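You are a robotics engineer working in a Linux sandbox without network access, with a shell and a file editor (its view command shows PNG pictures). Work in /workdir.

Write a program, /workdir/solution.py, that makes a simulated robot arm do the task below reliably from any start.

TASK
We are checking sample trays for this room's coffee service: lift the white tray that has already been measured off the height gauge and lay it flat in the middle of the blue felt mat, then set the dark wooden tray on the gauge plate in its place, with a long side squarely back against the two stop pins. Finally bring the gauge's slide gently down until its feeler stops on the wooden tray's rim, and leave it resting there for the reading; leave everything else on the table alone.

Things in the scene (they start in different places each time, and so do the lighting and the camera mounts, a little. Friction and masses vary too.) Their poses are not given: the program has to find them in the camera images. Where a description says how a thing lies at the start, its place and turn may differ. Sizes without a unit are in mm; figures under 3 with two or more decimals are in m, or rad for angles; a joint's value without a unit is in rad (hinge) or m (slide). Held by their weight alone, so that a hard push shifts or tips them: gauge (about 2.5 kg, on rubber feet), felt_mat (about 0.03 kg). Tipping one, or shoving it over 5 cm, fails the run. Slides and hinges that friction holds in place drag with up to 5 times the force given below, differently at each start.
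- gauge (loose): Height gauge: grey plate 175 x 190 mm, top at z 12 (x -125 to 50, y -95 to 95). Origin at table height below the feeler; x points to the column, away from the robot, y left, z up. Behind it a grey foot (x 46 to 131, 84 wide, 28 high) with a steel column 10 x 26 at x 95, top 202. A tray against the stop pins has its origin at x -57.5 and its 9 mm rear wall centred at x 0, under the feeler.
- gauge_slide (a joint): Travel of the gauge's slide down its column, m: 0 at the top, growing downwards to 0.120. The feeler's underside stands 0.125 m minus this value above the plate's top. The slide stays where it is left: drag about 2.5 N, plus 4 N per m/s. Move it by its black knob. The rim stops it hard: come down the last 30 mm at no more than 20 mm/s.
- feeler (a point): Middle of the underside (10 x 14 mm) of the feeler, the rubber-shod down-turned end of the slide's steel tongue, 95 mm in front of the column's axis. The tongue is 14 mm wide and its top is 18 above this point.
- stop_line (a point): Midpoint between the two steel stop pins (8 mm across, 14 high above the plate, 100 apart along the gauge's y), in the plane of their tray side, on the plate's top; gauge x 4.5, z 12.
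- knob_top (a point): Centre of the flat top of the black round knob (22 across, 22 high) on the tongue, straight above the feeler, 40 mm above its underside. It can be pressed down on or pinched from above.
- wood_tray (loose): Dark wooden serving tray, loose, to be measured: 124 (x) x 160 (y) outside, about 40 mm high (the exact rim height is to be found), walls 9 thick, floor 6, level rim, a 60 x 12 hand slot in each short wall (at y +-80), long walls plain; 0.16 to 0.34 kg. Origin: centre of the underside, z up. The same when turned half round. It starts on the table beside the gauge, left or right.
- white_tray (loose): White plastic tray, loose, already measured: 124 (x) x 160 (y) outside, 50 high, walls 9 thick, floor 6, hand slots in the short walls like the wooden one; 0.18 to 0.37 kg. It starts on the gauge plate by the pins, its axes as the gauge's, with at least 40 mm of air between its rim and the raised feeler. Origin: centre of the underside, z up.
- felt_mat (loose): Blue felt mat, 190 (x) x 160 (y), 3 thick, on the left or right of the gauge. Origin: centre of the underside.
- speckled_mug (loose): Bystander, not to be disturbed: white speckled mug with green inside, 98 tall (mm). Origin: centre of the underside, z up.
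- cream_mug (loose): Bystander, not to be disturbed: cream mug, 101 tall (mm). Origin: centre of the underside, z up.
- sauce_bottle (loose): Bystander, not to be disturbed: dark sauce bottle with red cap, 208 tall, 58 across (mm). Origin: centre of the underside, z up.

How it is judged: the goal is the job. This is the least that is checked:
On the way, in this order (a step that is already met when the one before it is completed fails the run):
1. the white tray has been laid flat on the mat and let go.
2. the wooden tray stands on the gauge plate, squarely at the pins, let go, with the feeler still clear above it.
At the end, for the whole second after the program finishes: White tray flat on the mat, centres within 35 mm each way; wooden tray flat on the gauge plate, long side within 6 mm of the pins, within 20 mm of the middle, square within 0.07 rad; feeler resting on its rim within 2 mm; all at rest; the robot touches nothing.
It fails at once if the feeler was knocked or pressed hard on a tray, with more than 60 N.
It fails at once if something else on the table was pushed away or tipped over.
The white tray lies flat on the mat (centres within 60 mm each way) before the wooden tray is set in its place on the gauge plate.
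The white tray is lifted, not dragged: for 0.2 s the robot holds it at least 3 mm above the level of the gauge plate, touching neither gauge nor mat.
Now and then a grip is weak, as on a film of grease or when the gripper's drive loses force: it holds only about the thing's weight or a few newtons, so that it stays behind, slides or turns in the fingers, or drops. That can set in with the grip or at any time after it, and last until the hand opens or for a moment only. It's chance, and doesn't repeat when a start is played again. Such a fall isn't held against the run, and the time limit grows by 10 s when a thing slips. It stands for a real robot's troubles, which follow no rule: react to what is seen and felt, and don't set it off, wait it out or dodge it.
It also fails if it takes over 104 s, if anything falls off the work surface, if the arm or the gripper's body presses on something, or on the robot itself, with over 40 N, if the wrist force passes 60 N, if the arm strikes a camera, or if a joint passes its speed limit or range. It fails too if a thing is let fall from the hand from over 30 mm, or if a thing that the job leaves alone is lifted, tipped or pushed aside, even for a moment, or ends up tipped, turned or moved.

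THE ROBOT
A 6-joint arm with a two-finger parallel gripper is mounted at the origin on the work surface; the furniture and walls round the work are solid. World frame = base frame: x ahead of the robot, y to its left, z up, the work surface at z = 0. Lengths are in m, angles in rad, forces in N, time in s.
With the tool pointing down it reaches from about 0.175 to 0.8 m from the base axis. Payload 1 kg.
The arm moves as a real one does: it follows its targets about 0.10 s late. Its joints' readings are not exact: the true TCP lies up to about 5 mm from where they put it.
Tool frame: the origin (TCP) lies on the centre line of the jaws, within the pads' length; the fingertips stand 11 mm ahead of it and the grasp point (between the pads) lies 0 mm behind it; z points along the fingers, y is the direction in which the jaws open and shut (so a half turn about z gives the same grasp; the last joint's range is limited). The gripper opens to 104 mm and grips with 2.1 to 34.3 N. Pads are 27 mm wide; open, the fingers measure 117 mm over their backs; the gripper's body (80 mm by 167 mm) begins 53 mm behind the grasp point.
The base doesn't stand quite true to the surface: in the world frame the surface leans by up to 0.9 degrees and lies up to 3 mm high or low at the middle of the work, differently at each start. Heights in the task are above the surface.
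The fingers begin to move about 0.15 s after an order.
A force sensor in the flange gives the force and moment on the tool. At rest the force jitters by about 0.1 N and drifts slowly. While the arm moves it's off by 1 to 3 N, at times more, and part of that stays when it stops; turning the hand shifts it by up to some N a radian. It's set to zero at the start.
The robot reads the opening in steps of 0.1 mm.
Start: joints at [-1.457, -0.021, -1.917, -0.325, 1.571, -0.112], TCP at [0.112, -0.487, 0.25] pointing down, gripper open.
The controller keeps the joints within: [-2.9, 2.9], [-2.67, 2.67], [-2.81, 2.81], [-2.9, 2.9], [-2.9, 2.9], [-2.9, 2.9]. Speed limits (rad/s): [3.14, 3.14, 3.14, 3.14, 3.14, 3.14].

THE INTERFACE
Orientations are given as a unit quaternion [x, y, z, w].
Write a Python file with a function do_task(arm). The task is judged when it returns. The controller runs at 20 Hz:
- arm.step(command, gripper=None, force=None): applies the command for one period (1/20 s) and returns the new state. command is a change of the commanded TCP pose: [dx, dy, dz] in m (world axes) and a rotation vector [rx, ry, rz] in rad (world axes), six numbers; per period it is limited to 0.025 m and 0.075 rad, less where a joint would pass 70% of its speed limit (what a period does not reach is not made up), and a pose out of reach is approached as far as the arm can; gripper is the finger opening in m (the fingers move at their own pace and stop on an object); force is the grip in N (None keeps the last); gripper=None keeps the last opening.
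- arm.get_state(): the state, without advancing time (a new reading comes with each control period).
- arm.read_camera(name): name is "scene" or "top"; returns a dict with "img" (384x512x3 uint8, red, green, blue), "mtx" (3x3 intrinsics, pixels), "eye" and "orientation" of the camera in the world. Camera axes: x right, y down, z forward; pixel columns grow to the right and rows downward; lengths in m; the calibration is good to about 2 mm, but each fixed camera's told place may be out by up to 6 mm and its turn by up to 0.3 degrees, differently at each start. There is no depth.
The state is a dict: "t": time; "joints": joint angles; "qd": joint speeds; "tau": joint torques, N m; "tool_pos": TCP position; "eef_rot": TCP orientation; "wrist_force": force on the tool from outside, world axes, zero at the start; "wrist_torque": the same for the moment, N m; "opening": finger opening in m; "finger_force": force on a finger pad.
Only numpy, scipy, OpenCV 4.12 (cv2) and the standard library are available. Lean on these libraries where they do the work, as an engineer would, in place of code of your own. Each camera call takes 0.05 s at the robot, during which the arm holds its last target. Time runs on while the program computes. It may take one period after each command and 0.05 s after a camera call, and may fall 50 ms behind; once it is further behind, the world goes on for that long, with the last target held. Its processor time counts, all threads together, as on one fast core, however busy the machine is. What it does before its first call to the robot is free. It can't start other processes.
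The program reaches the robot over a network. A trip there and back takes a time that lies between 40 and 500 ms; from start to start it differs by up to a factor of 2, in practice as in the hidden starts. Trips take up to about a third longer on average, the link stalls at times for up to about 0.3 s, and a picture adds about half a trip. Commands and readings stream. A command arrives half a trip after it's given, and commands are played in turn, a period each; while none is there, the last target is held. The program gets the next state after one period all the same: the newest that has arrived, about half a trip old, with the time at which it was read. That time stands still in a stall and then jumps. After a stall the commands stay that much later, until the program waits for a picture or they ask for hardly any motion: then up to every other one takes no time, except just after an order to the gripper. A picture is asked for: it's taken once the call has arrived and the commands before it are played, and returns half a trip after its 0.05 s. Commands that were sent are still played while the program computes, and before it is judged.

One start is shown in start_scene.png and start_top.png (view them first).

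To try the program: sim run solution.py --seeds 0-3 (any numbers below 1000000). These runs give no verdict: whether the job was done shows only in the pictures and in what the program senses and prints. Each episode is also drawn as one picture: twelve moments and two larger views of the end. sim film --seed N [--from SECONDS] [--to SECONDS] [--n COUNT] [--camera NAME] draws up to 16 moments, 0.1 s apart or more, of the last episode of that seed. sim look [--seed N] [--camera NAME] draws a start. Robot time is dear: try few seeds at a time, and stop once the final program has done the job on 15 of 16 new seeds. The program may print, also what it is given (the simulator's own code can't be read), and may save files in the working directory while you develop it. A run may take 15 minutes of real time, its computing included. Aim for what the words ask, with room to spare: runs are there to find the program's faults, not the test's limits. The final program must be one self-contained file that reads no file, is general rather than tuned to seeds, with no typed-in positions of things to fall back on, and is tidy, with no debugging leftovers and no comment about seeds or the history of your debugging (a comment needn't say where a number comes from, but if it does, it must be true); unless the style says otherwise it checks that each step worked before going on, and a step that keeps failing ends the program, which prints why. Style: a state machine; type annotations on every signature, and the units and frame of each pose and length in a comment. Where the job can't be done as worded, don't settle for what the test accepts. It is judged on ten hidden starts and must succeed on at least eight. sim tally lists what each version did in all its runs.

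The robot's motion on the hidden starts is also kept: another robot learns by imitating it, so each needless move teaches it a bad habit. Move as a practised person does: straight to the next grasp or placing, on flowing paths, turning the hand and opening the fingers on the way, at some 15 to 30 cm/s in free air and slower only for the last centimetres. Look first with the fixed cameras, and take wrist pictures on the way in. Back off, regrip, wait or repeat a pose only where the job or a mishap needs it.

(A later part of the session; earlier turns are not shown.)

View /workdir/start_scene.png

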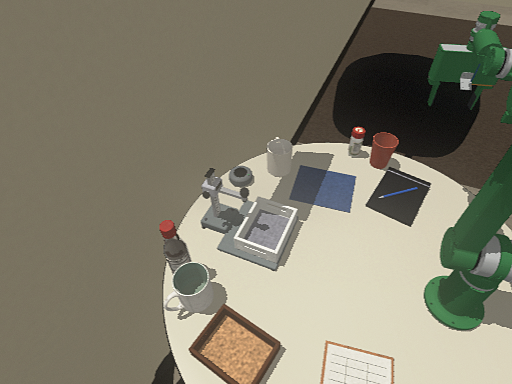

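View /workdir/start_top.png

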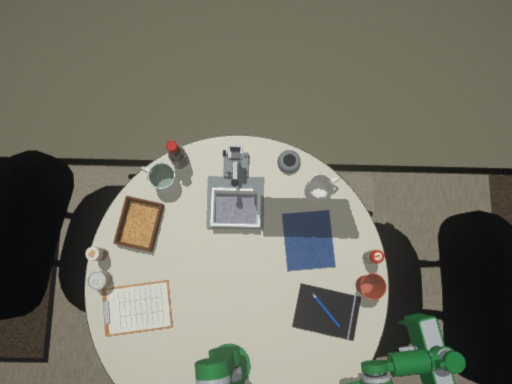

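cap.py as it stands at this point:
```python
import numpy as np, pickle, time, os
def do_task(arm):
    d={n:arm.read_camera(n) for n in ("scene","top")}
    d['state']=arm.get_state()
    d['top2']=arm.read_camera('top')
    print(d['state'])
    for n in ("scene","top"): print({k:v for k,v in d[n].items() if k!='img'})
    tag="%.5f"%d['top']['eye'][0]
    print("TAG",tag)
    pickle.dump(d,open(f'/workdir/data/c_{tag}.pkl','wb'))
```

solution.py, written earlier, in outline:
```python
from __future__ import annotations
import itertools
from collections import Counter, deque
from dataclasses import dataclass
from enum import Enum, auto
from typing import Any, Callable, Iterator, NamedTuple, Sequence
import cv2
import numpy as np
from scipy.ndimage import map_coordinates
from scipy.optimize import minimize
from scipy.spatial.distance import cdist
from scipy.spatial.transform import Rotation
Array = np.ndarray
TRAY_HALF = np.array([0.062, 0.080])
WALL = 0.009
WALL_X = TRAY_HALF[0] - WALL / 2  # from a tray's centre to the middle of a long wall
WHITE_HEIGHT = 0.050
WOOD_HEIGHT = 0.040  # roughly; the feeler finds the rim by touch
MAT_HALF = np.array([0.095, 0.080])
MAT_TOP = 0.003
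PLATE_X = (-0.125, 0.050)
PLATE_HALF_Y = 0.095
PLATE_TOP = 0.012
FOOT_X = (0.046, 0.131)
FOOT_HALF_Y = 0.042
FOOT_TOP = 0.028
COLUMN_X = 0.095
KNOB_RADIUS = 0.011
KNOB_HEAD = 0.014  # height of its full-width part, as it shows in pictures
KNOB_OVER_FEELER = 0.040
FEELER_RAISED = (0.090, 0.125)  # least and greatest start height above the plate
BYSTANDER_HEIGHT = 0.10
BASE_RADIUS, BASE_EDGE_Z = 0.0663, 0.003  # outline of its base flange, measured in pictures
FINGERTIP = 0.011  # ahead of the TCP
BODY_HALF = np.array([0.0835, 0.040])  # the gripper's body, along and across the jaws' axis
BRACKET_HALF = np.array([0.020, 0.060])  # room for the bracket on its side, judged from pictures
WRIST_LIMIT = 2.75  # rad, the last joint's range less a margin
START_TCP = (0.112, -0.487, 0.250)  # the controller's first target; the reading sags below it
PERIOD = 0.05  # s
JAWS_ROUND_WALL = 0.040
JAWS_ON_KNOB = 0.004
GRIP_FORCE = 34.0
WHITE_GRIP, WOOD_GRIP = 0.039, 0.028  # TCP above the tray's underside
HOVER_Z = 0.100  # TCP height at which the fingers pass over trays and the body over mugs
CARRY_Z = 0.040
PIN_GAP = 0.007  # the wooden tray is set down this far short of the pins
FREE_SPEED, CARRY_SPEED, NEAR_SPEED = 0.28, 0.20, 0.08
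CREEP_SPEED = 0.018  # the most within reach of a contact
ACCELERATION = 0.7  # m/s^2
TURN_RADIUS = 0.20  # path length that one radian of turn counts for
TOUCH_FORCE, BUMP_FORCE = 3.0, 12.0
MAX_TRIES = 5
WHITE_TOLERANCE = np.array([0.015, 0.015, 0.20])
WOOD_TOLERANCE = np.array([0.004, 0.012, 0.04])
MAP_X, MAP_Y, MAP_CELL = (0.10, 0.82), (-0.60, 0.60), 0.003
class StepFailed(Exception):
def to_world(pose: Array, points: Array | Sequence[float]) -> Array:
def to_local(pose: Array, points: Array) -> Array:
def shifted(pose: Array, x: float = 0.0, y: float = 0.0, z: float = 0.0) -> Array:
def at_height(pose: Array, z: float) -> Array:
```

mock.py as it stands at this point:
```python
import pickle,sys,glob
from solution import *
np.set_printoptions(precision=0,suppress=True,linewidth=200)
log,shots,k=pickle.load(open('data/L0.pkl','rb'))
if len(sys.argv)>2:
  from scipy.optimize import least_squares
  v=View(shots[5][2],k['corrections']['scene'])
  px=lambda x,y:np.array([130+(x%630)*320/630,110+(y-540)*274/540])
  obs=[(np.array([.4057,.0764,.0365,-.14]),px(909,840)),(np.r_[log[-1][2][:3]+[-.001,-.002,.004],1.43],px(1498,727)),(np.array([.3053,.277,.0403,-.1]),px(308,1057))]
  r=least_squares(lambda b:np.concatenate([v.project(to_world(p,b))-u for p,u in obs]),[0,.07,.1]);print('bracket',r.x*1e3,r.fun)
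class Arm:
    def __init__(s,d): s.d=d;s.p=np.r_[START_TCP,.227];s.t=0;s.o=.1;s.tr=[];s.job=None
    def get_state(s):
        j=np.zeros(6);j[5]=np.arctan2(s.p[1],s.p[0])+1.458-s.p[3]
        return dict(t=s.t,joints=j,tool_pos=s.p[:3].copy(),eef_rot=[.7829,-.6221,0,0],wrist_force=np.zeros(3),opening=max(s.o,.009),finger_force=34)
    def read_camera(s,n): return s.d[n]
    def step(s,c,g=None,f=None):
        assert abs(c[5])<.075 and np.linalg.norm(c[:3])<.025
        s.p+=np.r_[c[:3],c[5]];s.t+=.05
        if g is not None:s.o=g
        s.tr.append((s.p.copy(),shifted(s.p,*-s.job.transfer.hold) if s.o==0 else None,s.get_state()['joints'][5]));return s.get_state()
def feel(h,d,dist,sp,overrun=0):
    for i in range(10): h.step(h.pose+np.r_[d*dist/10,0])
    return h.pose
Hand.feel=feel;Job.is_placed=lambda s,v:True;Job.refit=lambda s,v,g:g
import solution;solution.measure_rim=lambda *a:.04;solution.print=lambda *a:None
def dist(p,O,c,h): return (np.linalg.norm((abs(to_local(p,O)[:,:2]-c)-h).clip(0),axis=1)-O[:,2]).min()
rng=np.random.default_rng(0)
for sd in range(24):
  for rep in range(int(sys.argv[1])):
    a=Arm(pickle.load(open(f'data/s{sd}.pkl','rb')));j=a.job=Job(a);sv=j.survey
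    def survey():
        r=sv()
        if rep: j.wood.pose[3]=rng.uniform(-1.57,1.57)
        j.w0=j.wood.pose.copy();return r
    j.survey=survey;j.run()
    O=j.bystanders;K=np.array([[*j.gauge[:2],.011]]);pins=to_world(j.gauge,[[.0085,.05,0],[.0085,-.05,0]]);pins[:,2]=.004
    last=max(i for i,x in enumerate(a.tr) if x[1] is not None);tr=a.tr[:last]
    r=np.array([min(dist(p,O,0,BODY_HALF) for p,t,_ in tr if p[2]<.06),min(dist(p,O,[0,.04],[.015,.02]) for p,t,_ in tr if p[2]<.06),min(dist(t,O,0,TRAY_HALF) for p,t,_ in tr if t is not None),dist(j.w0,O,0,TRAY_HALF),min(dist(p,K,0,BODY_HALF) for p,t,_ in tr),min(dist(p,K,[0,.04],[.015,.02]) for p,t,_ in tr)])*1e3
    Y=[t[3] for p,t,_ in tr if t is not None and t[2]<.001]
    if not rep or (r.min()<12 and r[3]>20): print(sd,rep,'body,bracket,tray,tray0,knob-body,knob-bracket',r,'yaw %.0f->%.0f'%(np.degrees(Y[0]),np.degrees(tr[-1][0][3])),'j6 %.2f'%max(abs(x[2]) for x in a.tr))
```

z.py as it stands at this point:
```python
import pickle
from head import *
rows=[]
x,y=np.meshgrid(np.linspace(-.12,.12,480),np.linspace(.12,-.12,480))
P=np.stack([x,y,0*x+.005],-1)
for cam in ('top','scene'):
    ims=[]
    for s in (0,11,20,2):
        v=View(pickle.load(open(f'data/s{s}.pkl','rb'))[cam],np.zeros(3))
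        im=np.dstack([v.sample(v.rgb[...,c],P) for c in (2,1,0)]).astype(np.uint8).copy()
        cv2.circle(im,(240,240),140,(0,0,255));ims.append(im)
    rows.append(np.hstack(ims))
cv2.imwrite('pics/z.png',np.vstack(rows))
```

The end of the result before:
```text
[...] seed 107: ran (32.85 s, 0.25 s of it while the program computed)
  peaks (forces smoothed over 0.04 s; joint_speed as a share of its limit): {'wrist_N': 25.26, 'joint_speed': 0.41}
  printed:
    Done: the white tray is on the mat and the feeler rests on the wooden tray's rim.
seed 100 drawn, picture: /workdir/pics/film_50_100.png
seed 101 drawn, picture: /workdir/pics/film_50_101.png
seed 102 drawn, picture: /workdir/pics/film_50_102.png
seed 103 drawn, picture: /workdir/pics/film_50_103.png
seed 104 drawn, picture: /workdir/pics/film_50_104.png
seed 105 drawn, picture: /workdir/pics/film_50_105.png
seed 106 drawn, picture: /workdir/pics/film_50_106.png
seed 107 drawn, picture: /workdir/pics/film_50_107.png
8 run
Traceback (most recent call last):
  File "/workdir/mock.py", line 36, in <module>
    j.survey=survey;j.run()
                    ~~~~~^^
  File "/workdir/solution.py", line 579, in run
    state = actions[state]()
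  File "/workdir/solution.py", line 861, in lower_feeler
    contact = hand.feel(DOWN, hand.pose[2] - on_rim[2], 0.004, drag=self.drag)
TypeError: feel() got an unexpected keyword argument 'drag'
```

```bash
cd /workdir; sim run solution.py --seeds 108-115 | grep -v "printed:\|drawn"; sim tally; python - <<'E'
import cv2,glob,numpy as np
for k in range(2):
    ims=[]
    for s in range(100+8*k,108+8*k):
        i=cv2.imread(glob.glob(f'/workdir/pics/film_*_{s}.png')[0])
        im=np.hstack([i[810:1125,95:490],i[810:1125,735:1130]]);im=cv2.resize(im,None,fx=1.25,fy=1.25,interpolation=cv2.INTER_CUBIC)
        cv2.putText(im,str(s),(5,22),0,.7,(0,255,255),2);ims.append(im)
    cv2.imwrite(f'/workdir/pics/end{k}.png',np.vstack([np.hstack(ims[j:j+2]) for j in range(0,8,2)]))
E
```

View /workdir/pics/end0.png

View /workdir/pics/end1.png

```text
seed 108: ran (32.12 s, 0.26 s of it while the program computed)
  peaks (forces smoothed over 0.04 s; joint_speed as a share of its limit): {'wrist_N': 21.29, 'joint_speed': 0.41}
    Done: the white tray is on the mat and the feeler rests on the wooden tray's rim.
seed 109: ran (40.98 s, 0.25 s of it while the program computed)
  peaks (forces smoothed over 0.04 s; joint_speed as a share of its limit): {'wrist_N': 27.89, 'joint_speed': 0.44}
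    22.7 s, wooden tray: it is not seen in its place; trying again.
    Done: the white tray is on the mat and the feeler rests on the wooden tray's rim.
seed 110: ran (32.62 s, 0.23 s of it while the program computed)
  peaks (forces smoothed over 0.04 s; joint_speed as a share of its limit): {'wrist_N': 14.59, 'joint_speed': 0.42}
    Done: the white tray is on the mat and the feeler rests on the wooden tray's rim.
seed 111: ran (35.96 s, 0.25 s of it while the program computed)
  peaks (forces smoothed over 0.04 s; joint_speed as a share of its limit): {'wrist_N': 18.41, 'joint_speed': 0.41}
    14.2 s, wooden tray: the grip gave way; trying again.
    Done: the white tray is on the mat and the feeler rests on the wooden tray's rim.
seed 112: ran (35.28 s, 0.26 s of it while the program computed)
  peaks (forces smoothed over 0.04 s; joint_speed as a share of its limit): {'wrist_N': 23.64, 'joint_speed': 0.44}
    Done: the white tray is on the mat and the feeler rests on the wooden tray's rim.
seed 113: ran (33.07 s, 0.23 s of it while the program computed)
  peaks (forces smoothed over 0.04 s; joint_speed as a share of its limit): {'wrist_N': 26.08, 'joint_speed': 0.41}
    Done: the white tray is on the mat and the feeler rests on the wooden tray's rim.
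seed 114: ran (33.85 s, 0.25 s of it while the program computed)
  peaks (forces smoothed over 0.04 s; joint_speed as a share of its limit): {'wrist_N': 20.64, 'joint_speed': 0.41}
    Done: the white tray is on the mat and the feeler rests on the wooden tray's rim.
seed 115: ran (35.21 s, 0.23 s of it while the program computed)
  peaks (forces smoothed over 0.04 s; joint_speed as a share of its limit): {'wrist_N': 19.34, 'joint_speed': 0.41}
    4.8 s, white tray: the grip gave way; trying again.
    Done: the white tray is on the mat and the feeler rests on the wooden tray's rim.
8 run
version 1, cap.py: 24 runs, on seeds 0-23; peak wrist force 0 N, highest fall 0 mm, largest shift of a thing to be left alone 0 mm
version 2, dev.py: 1 runs, on seeds 0; peak wrist force 26 N, highest fall 0 mm, largest shift of a thing to be left alone 0 mm
version 3, dev.py: 4 runs, on seeds 1-4; peak wrist force 28 N, highest fall 0 mm, largest shift of a thing to be left alone 0 mm
version 4, dev.py: 7 runs, on seeds 5-6,12,14,17,19,22; peak wrist force 28 N, highest fall 0 mm, largest shift of a thing to be left alone 0 mm
version 5, dev.py: 3 runs, on seeds 7-9; peak wrist force 32 N, highest fall 1 mm, largest shift of a thing to be left alone 0 mm
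version 6, dev.py: 3 runs, on seeds 10-11,20; peak wrist force 29 N, highest fall 22 mm, largest shift of a thing to be left alone 0 mm
version 7, solution.py as it stands: 16 runs, on seeds 100-115; peak wrist force 33 N, highest fall 0 mm, largest shift of a thing to be left alone 173 mm
```

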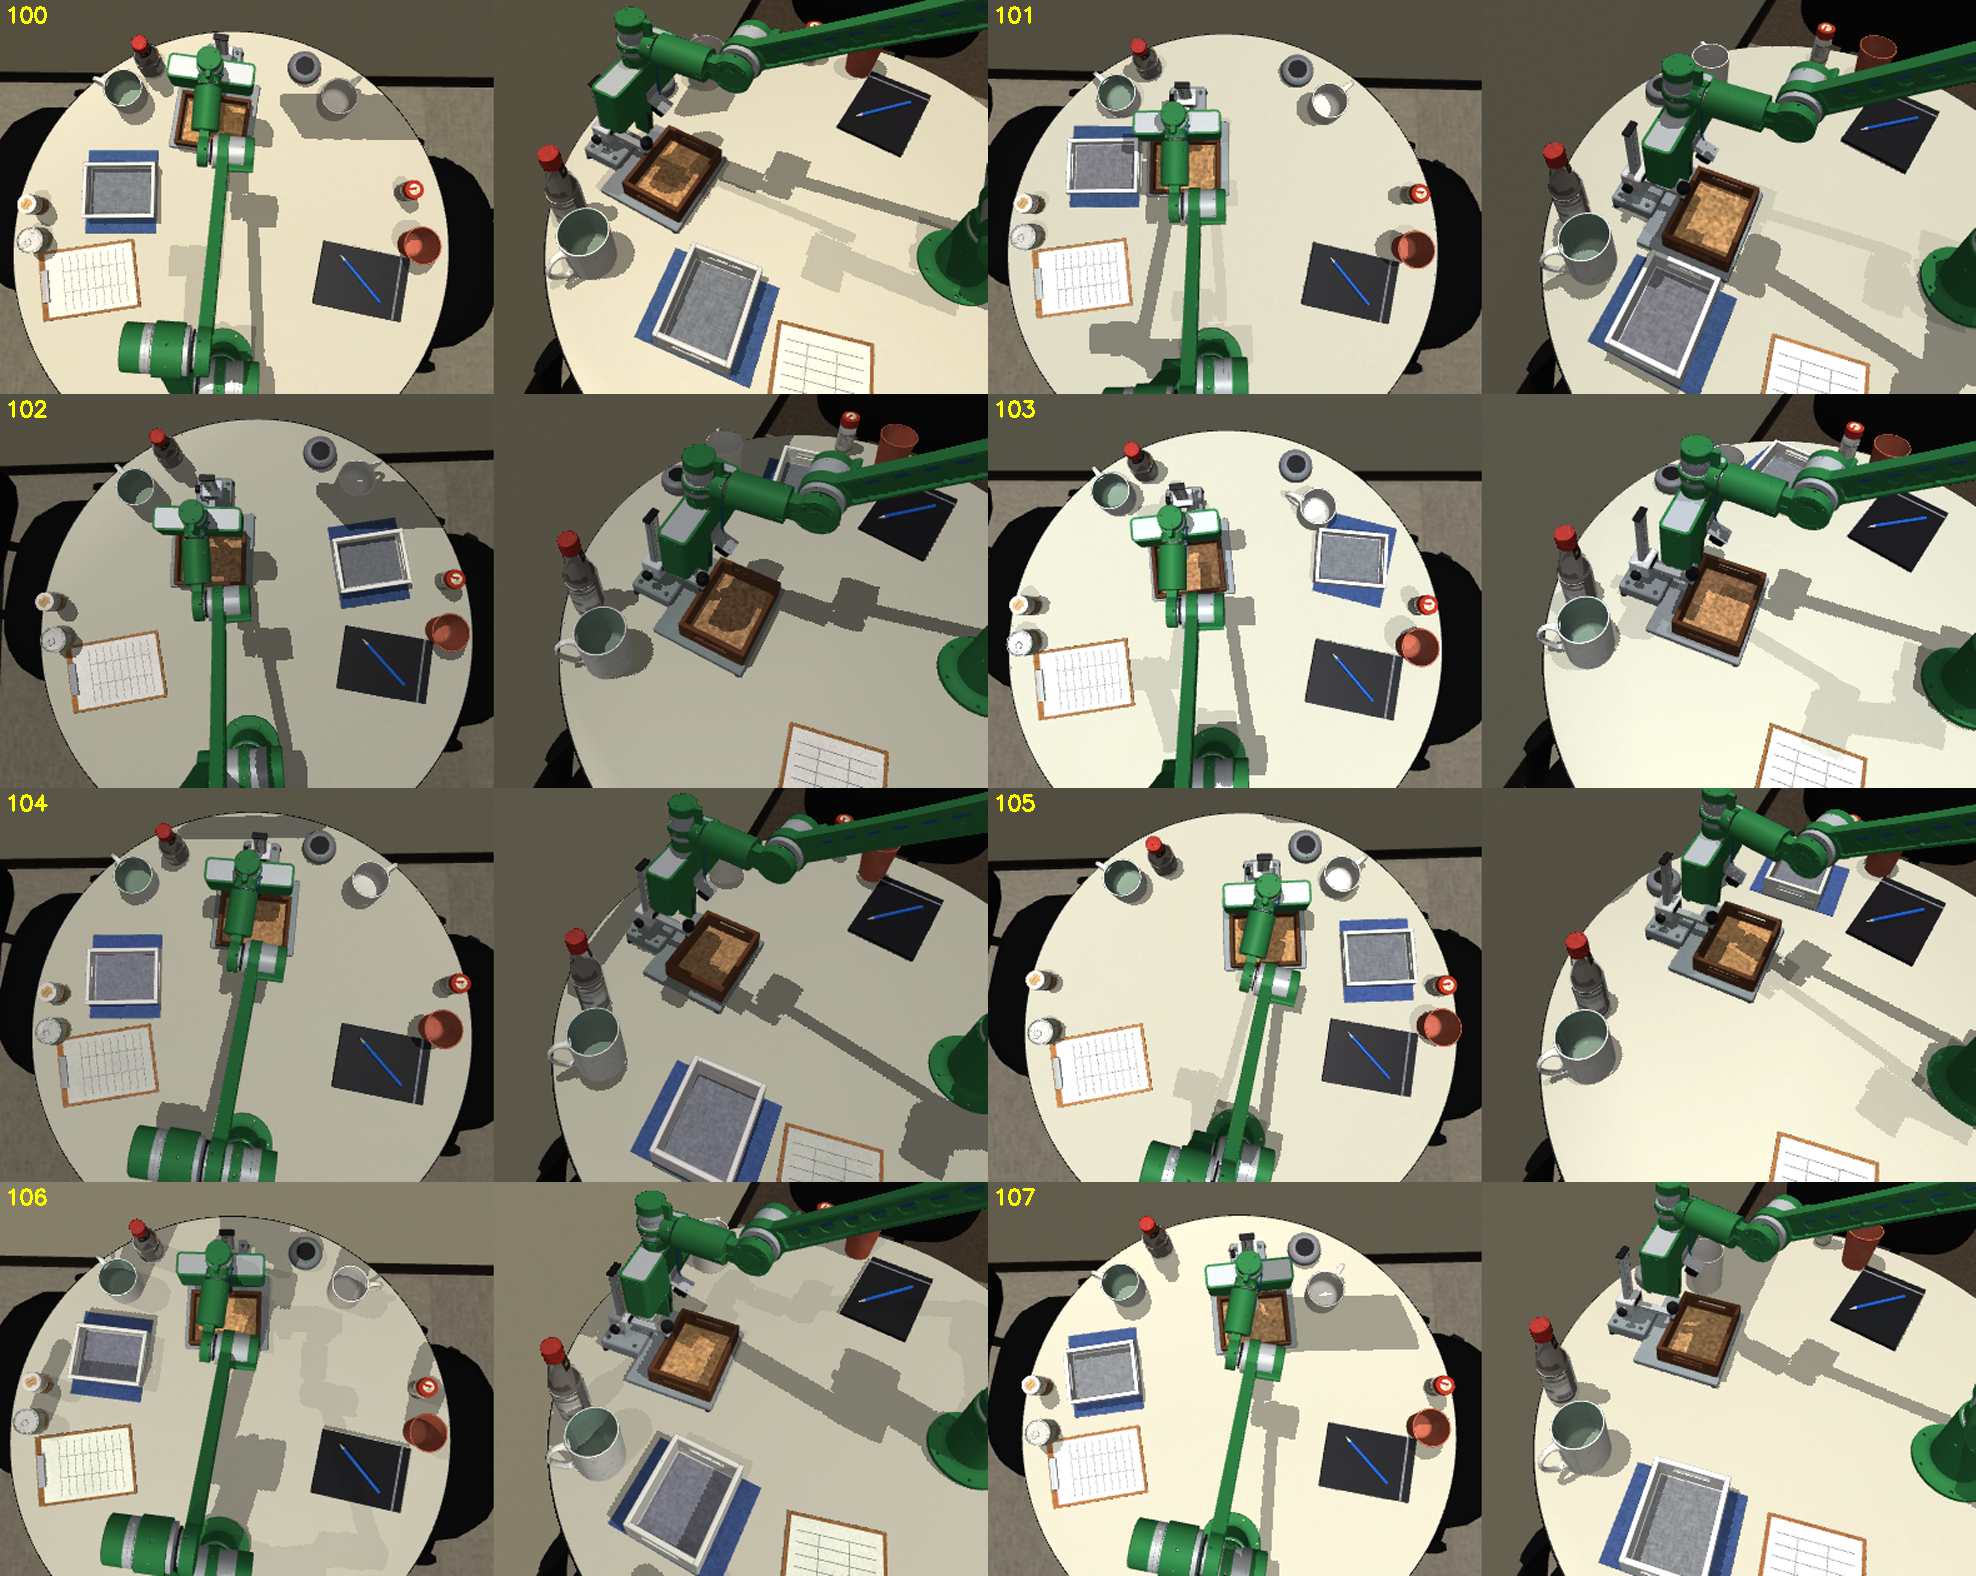

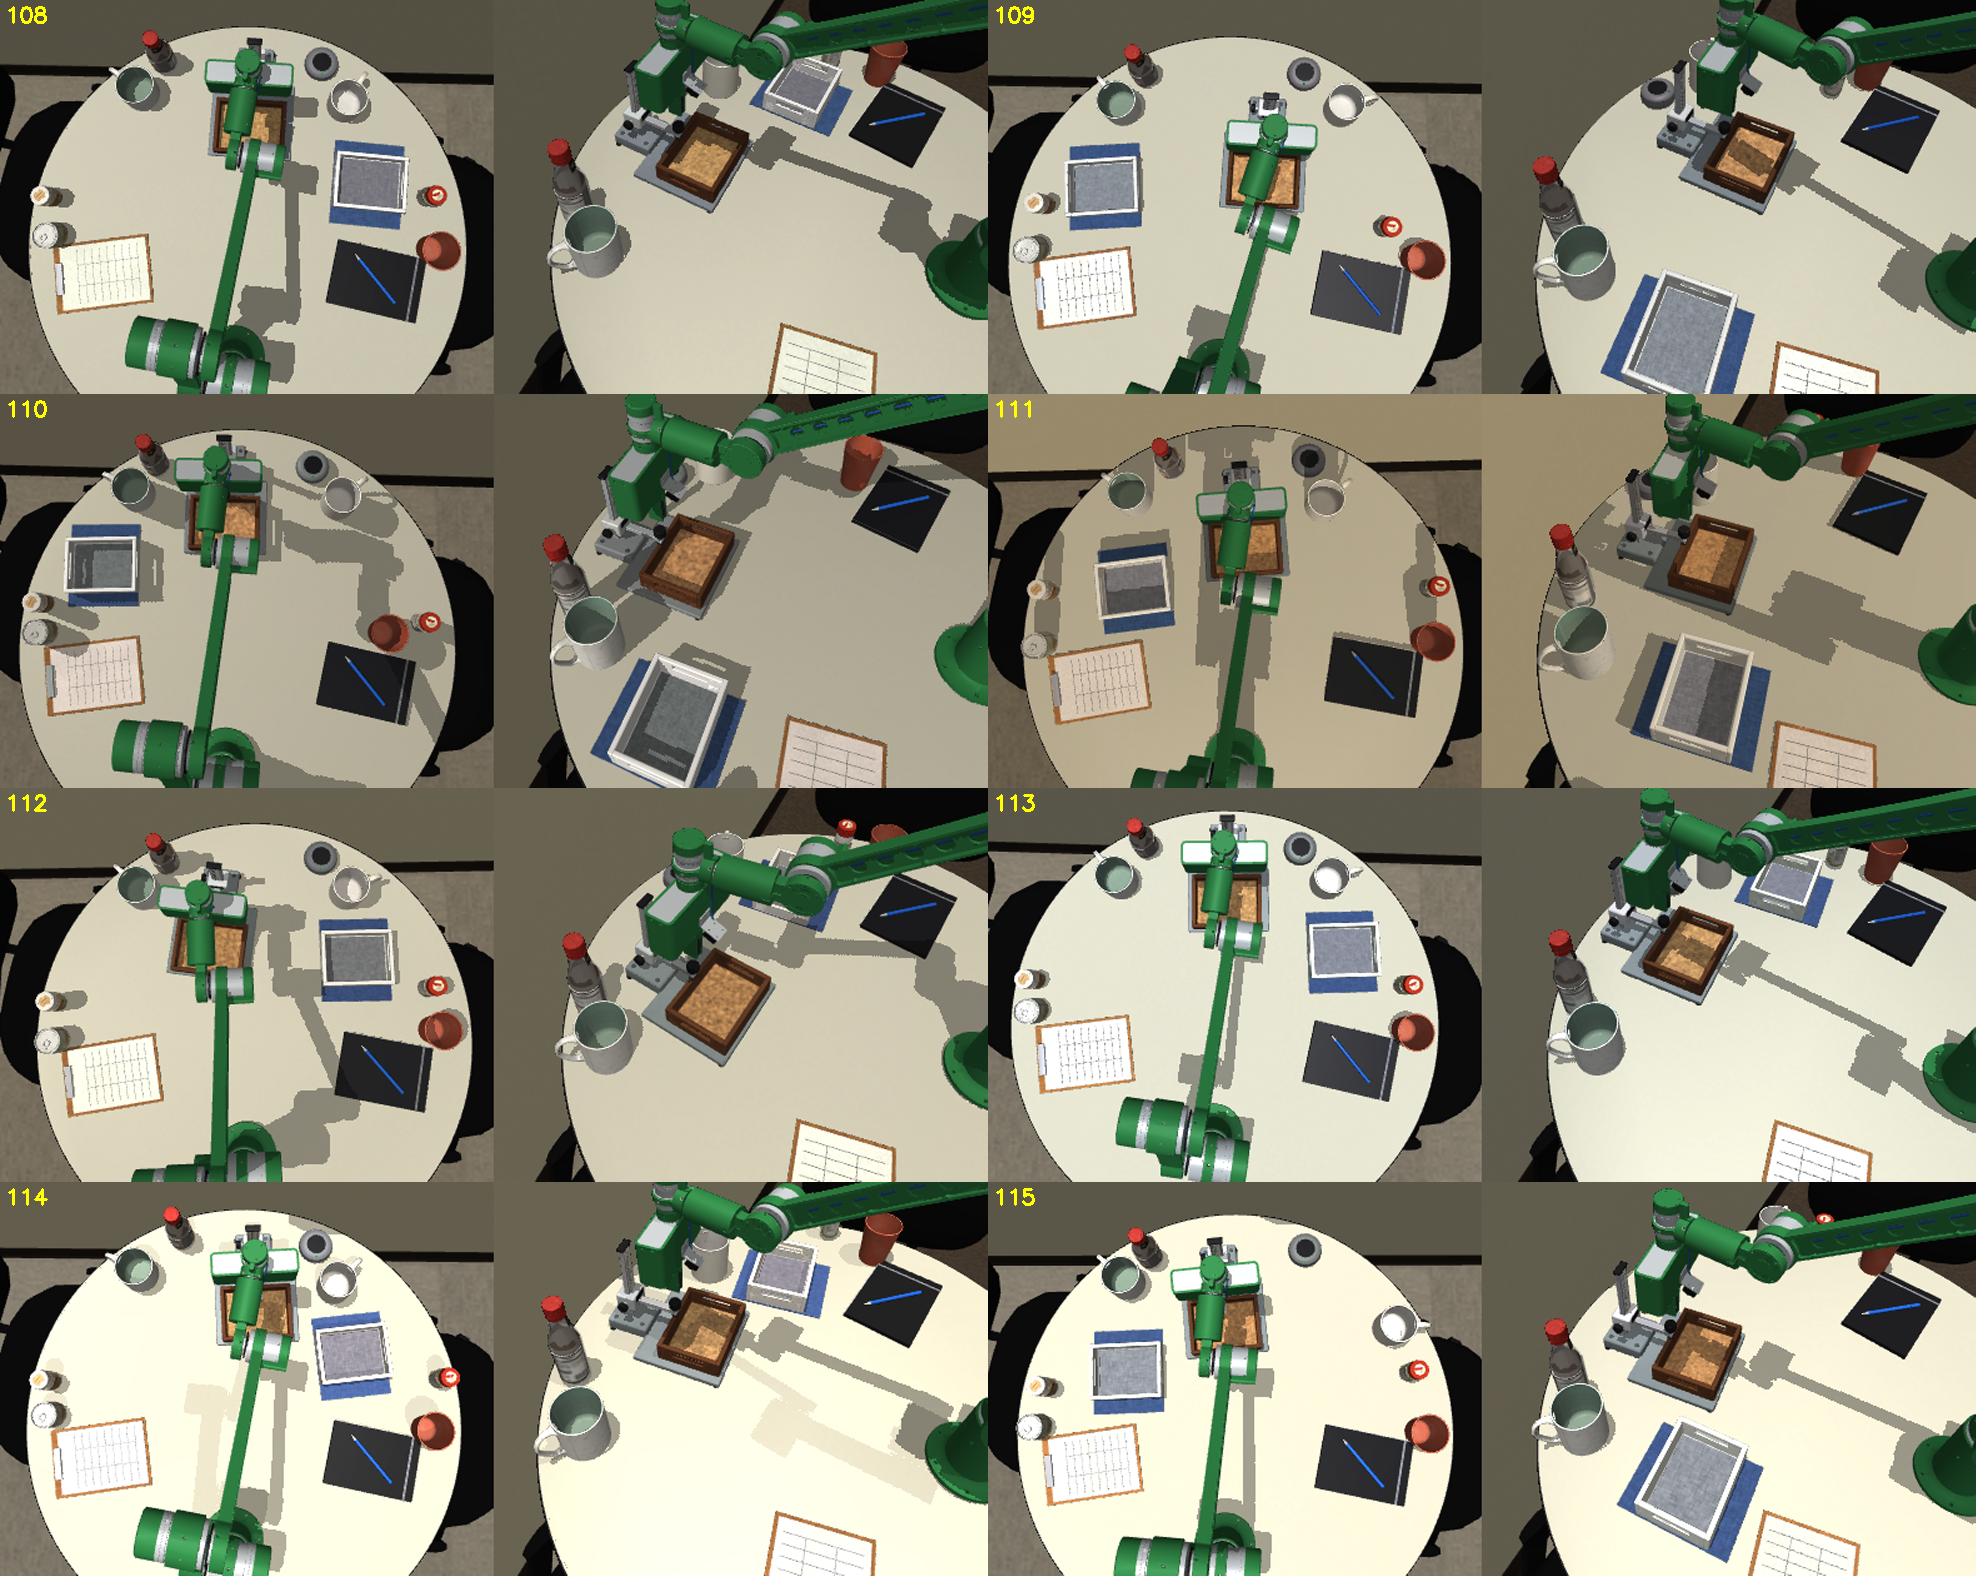

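```bash
cd /workdir; sim film --seed 103 --from 4.5 --to 10 --n 12 --camera top; sim film --seed 109 --from 12 --to 23 --n 12 --camera top;  sim film --seed 110 --from 12 --to 17.5 --n 12 --camera top; ls pics/film*_1{03,09,10}.png
sim run cap.py --seeds 100-115 | grep -E "^seed|TAG" | paste - - | awk '{print $2,$NF}' | tr -d : > tags.txt; while read s t; do mv data/c_$t.pkl data/s$s.pkl; done < tags.txt
```

```text
picture: /workdir/pics/part_1_103.png
picture: /workdir/pics/part_2_109.png
picture: /workdir/pics/part_3_110.png
pics/film_50_103.png
pics/film_58_109.png
pics/film_58_110.png
```

View /workdir/pics/part_1_103.png

View /workdir/pics/part_2_109.png

View /workdir/pics/part_3_110.png

```bash
cd /workdir; cat > ov.py <<'E'
import pickle,sys
from solution import *
class A:
    def __init__(s,d): s.d=d
    def get_state(s): return s.d['state']
    def read_camera(s,n): return s.d[n]
ims=[]
for sd in range(int(sys.argv[1]),int(sys.argv[1])+16):
    j=Job(A(pickle.load(open(f'data/s{sd}.pkl','rb'))));j.survey();top=j.look()[0]
    k=1.5;im=cv2.resize(top.rgb[...,::-1].astype(np.uint8),None,fx=k,fy=k,interpolation=cv2.INTER_CUBIC)
    for x,y,r in j.bystanders: cv2.circle(im,tuple((top.project(np.array([x,y,.1]))*k).round().astype(int)),int(r*327*k+.5),(255,0,255))
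    for t in(j.white,j.wood):
        j.tray=t;tr=j.choose_transfer()
        for c in itertools.product((-1,1),(-1,1)):
            P=np.array([to_world(shifted(p,*-tr.hold),[*(TRAY_HALF*c),0]) for p in tr.path]);P[:,2]=.1
            cv2.polylines(im,[(top.project(P)*k).astype(np.int32)],False,(0,0,255))
    im=im[150:500,120:620].copy();cv2.putText(im,str(sd),(5,22),0,.7,(0,255,255),2);ims.append(im)
cv2.imwrite('pics/z.png',np.vstack([np.hstack(ims[i:i+4]) for i in range(0,16,4)]))
E
python ov.py 100
```

View /workdir/pics/z.png

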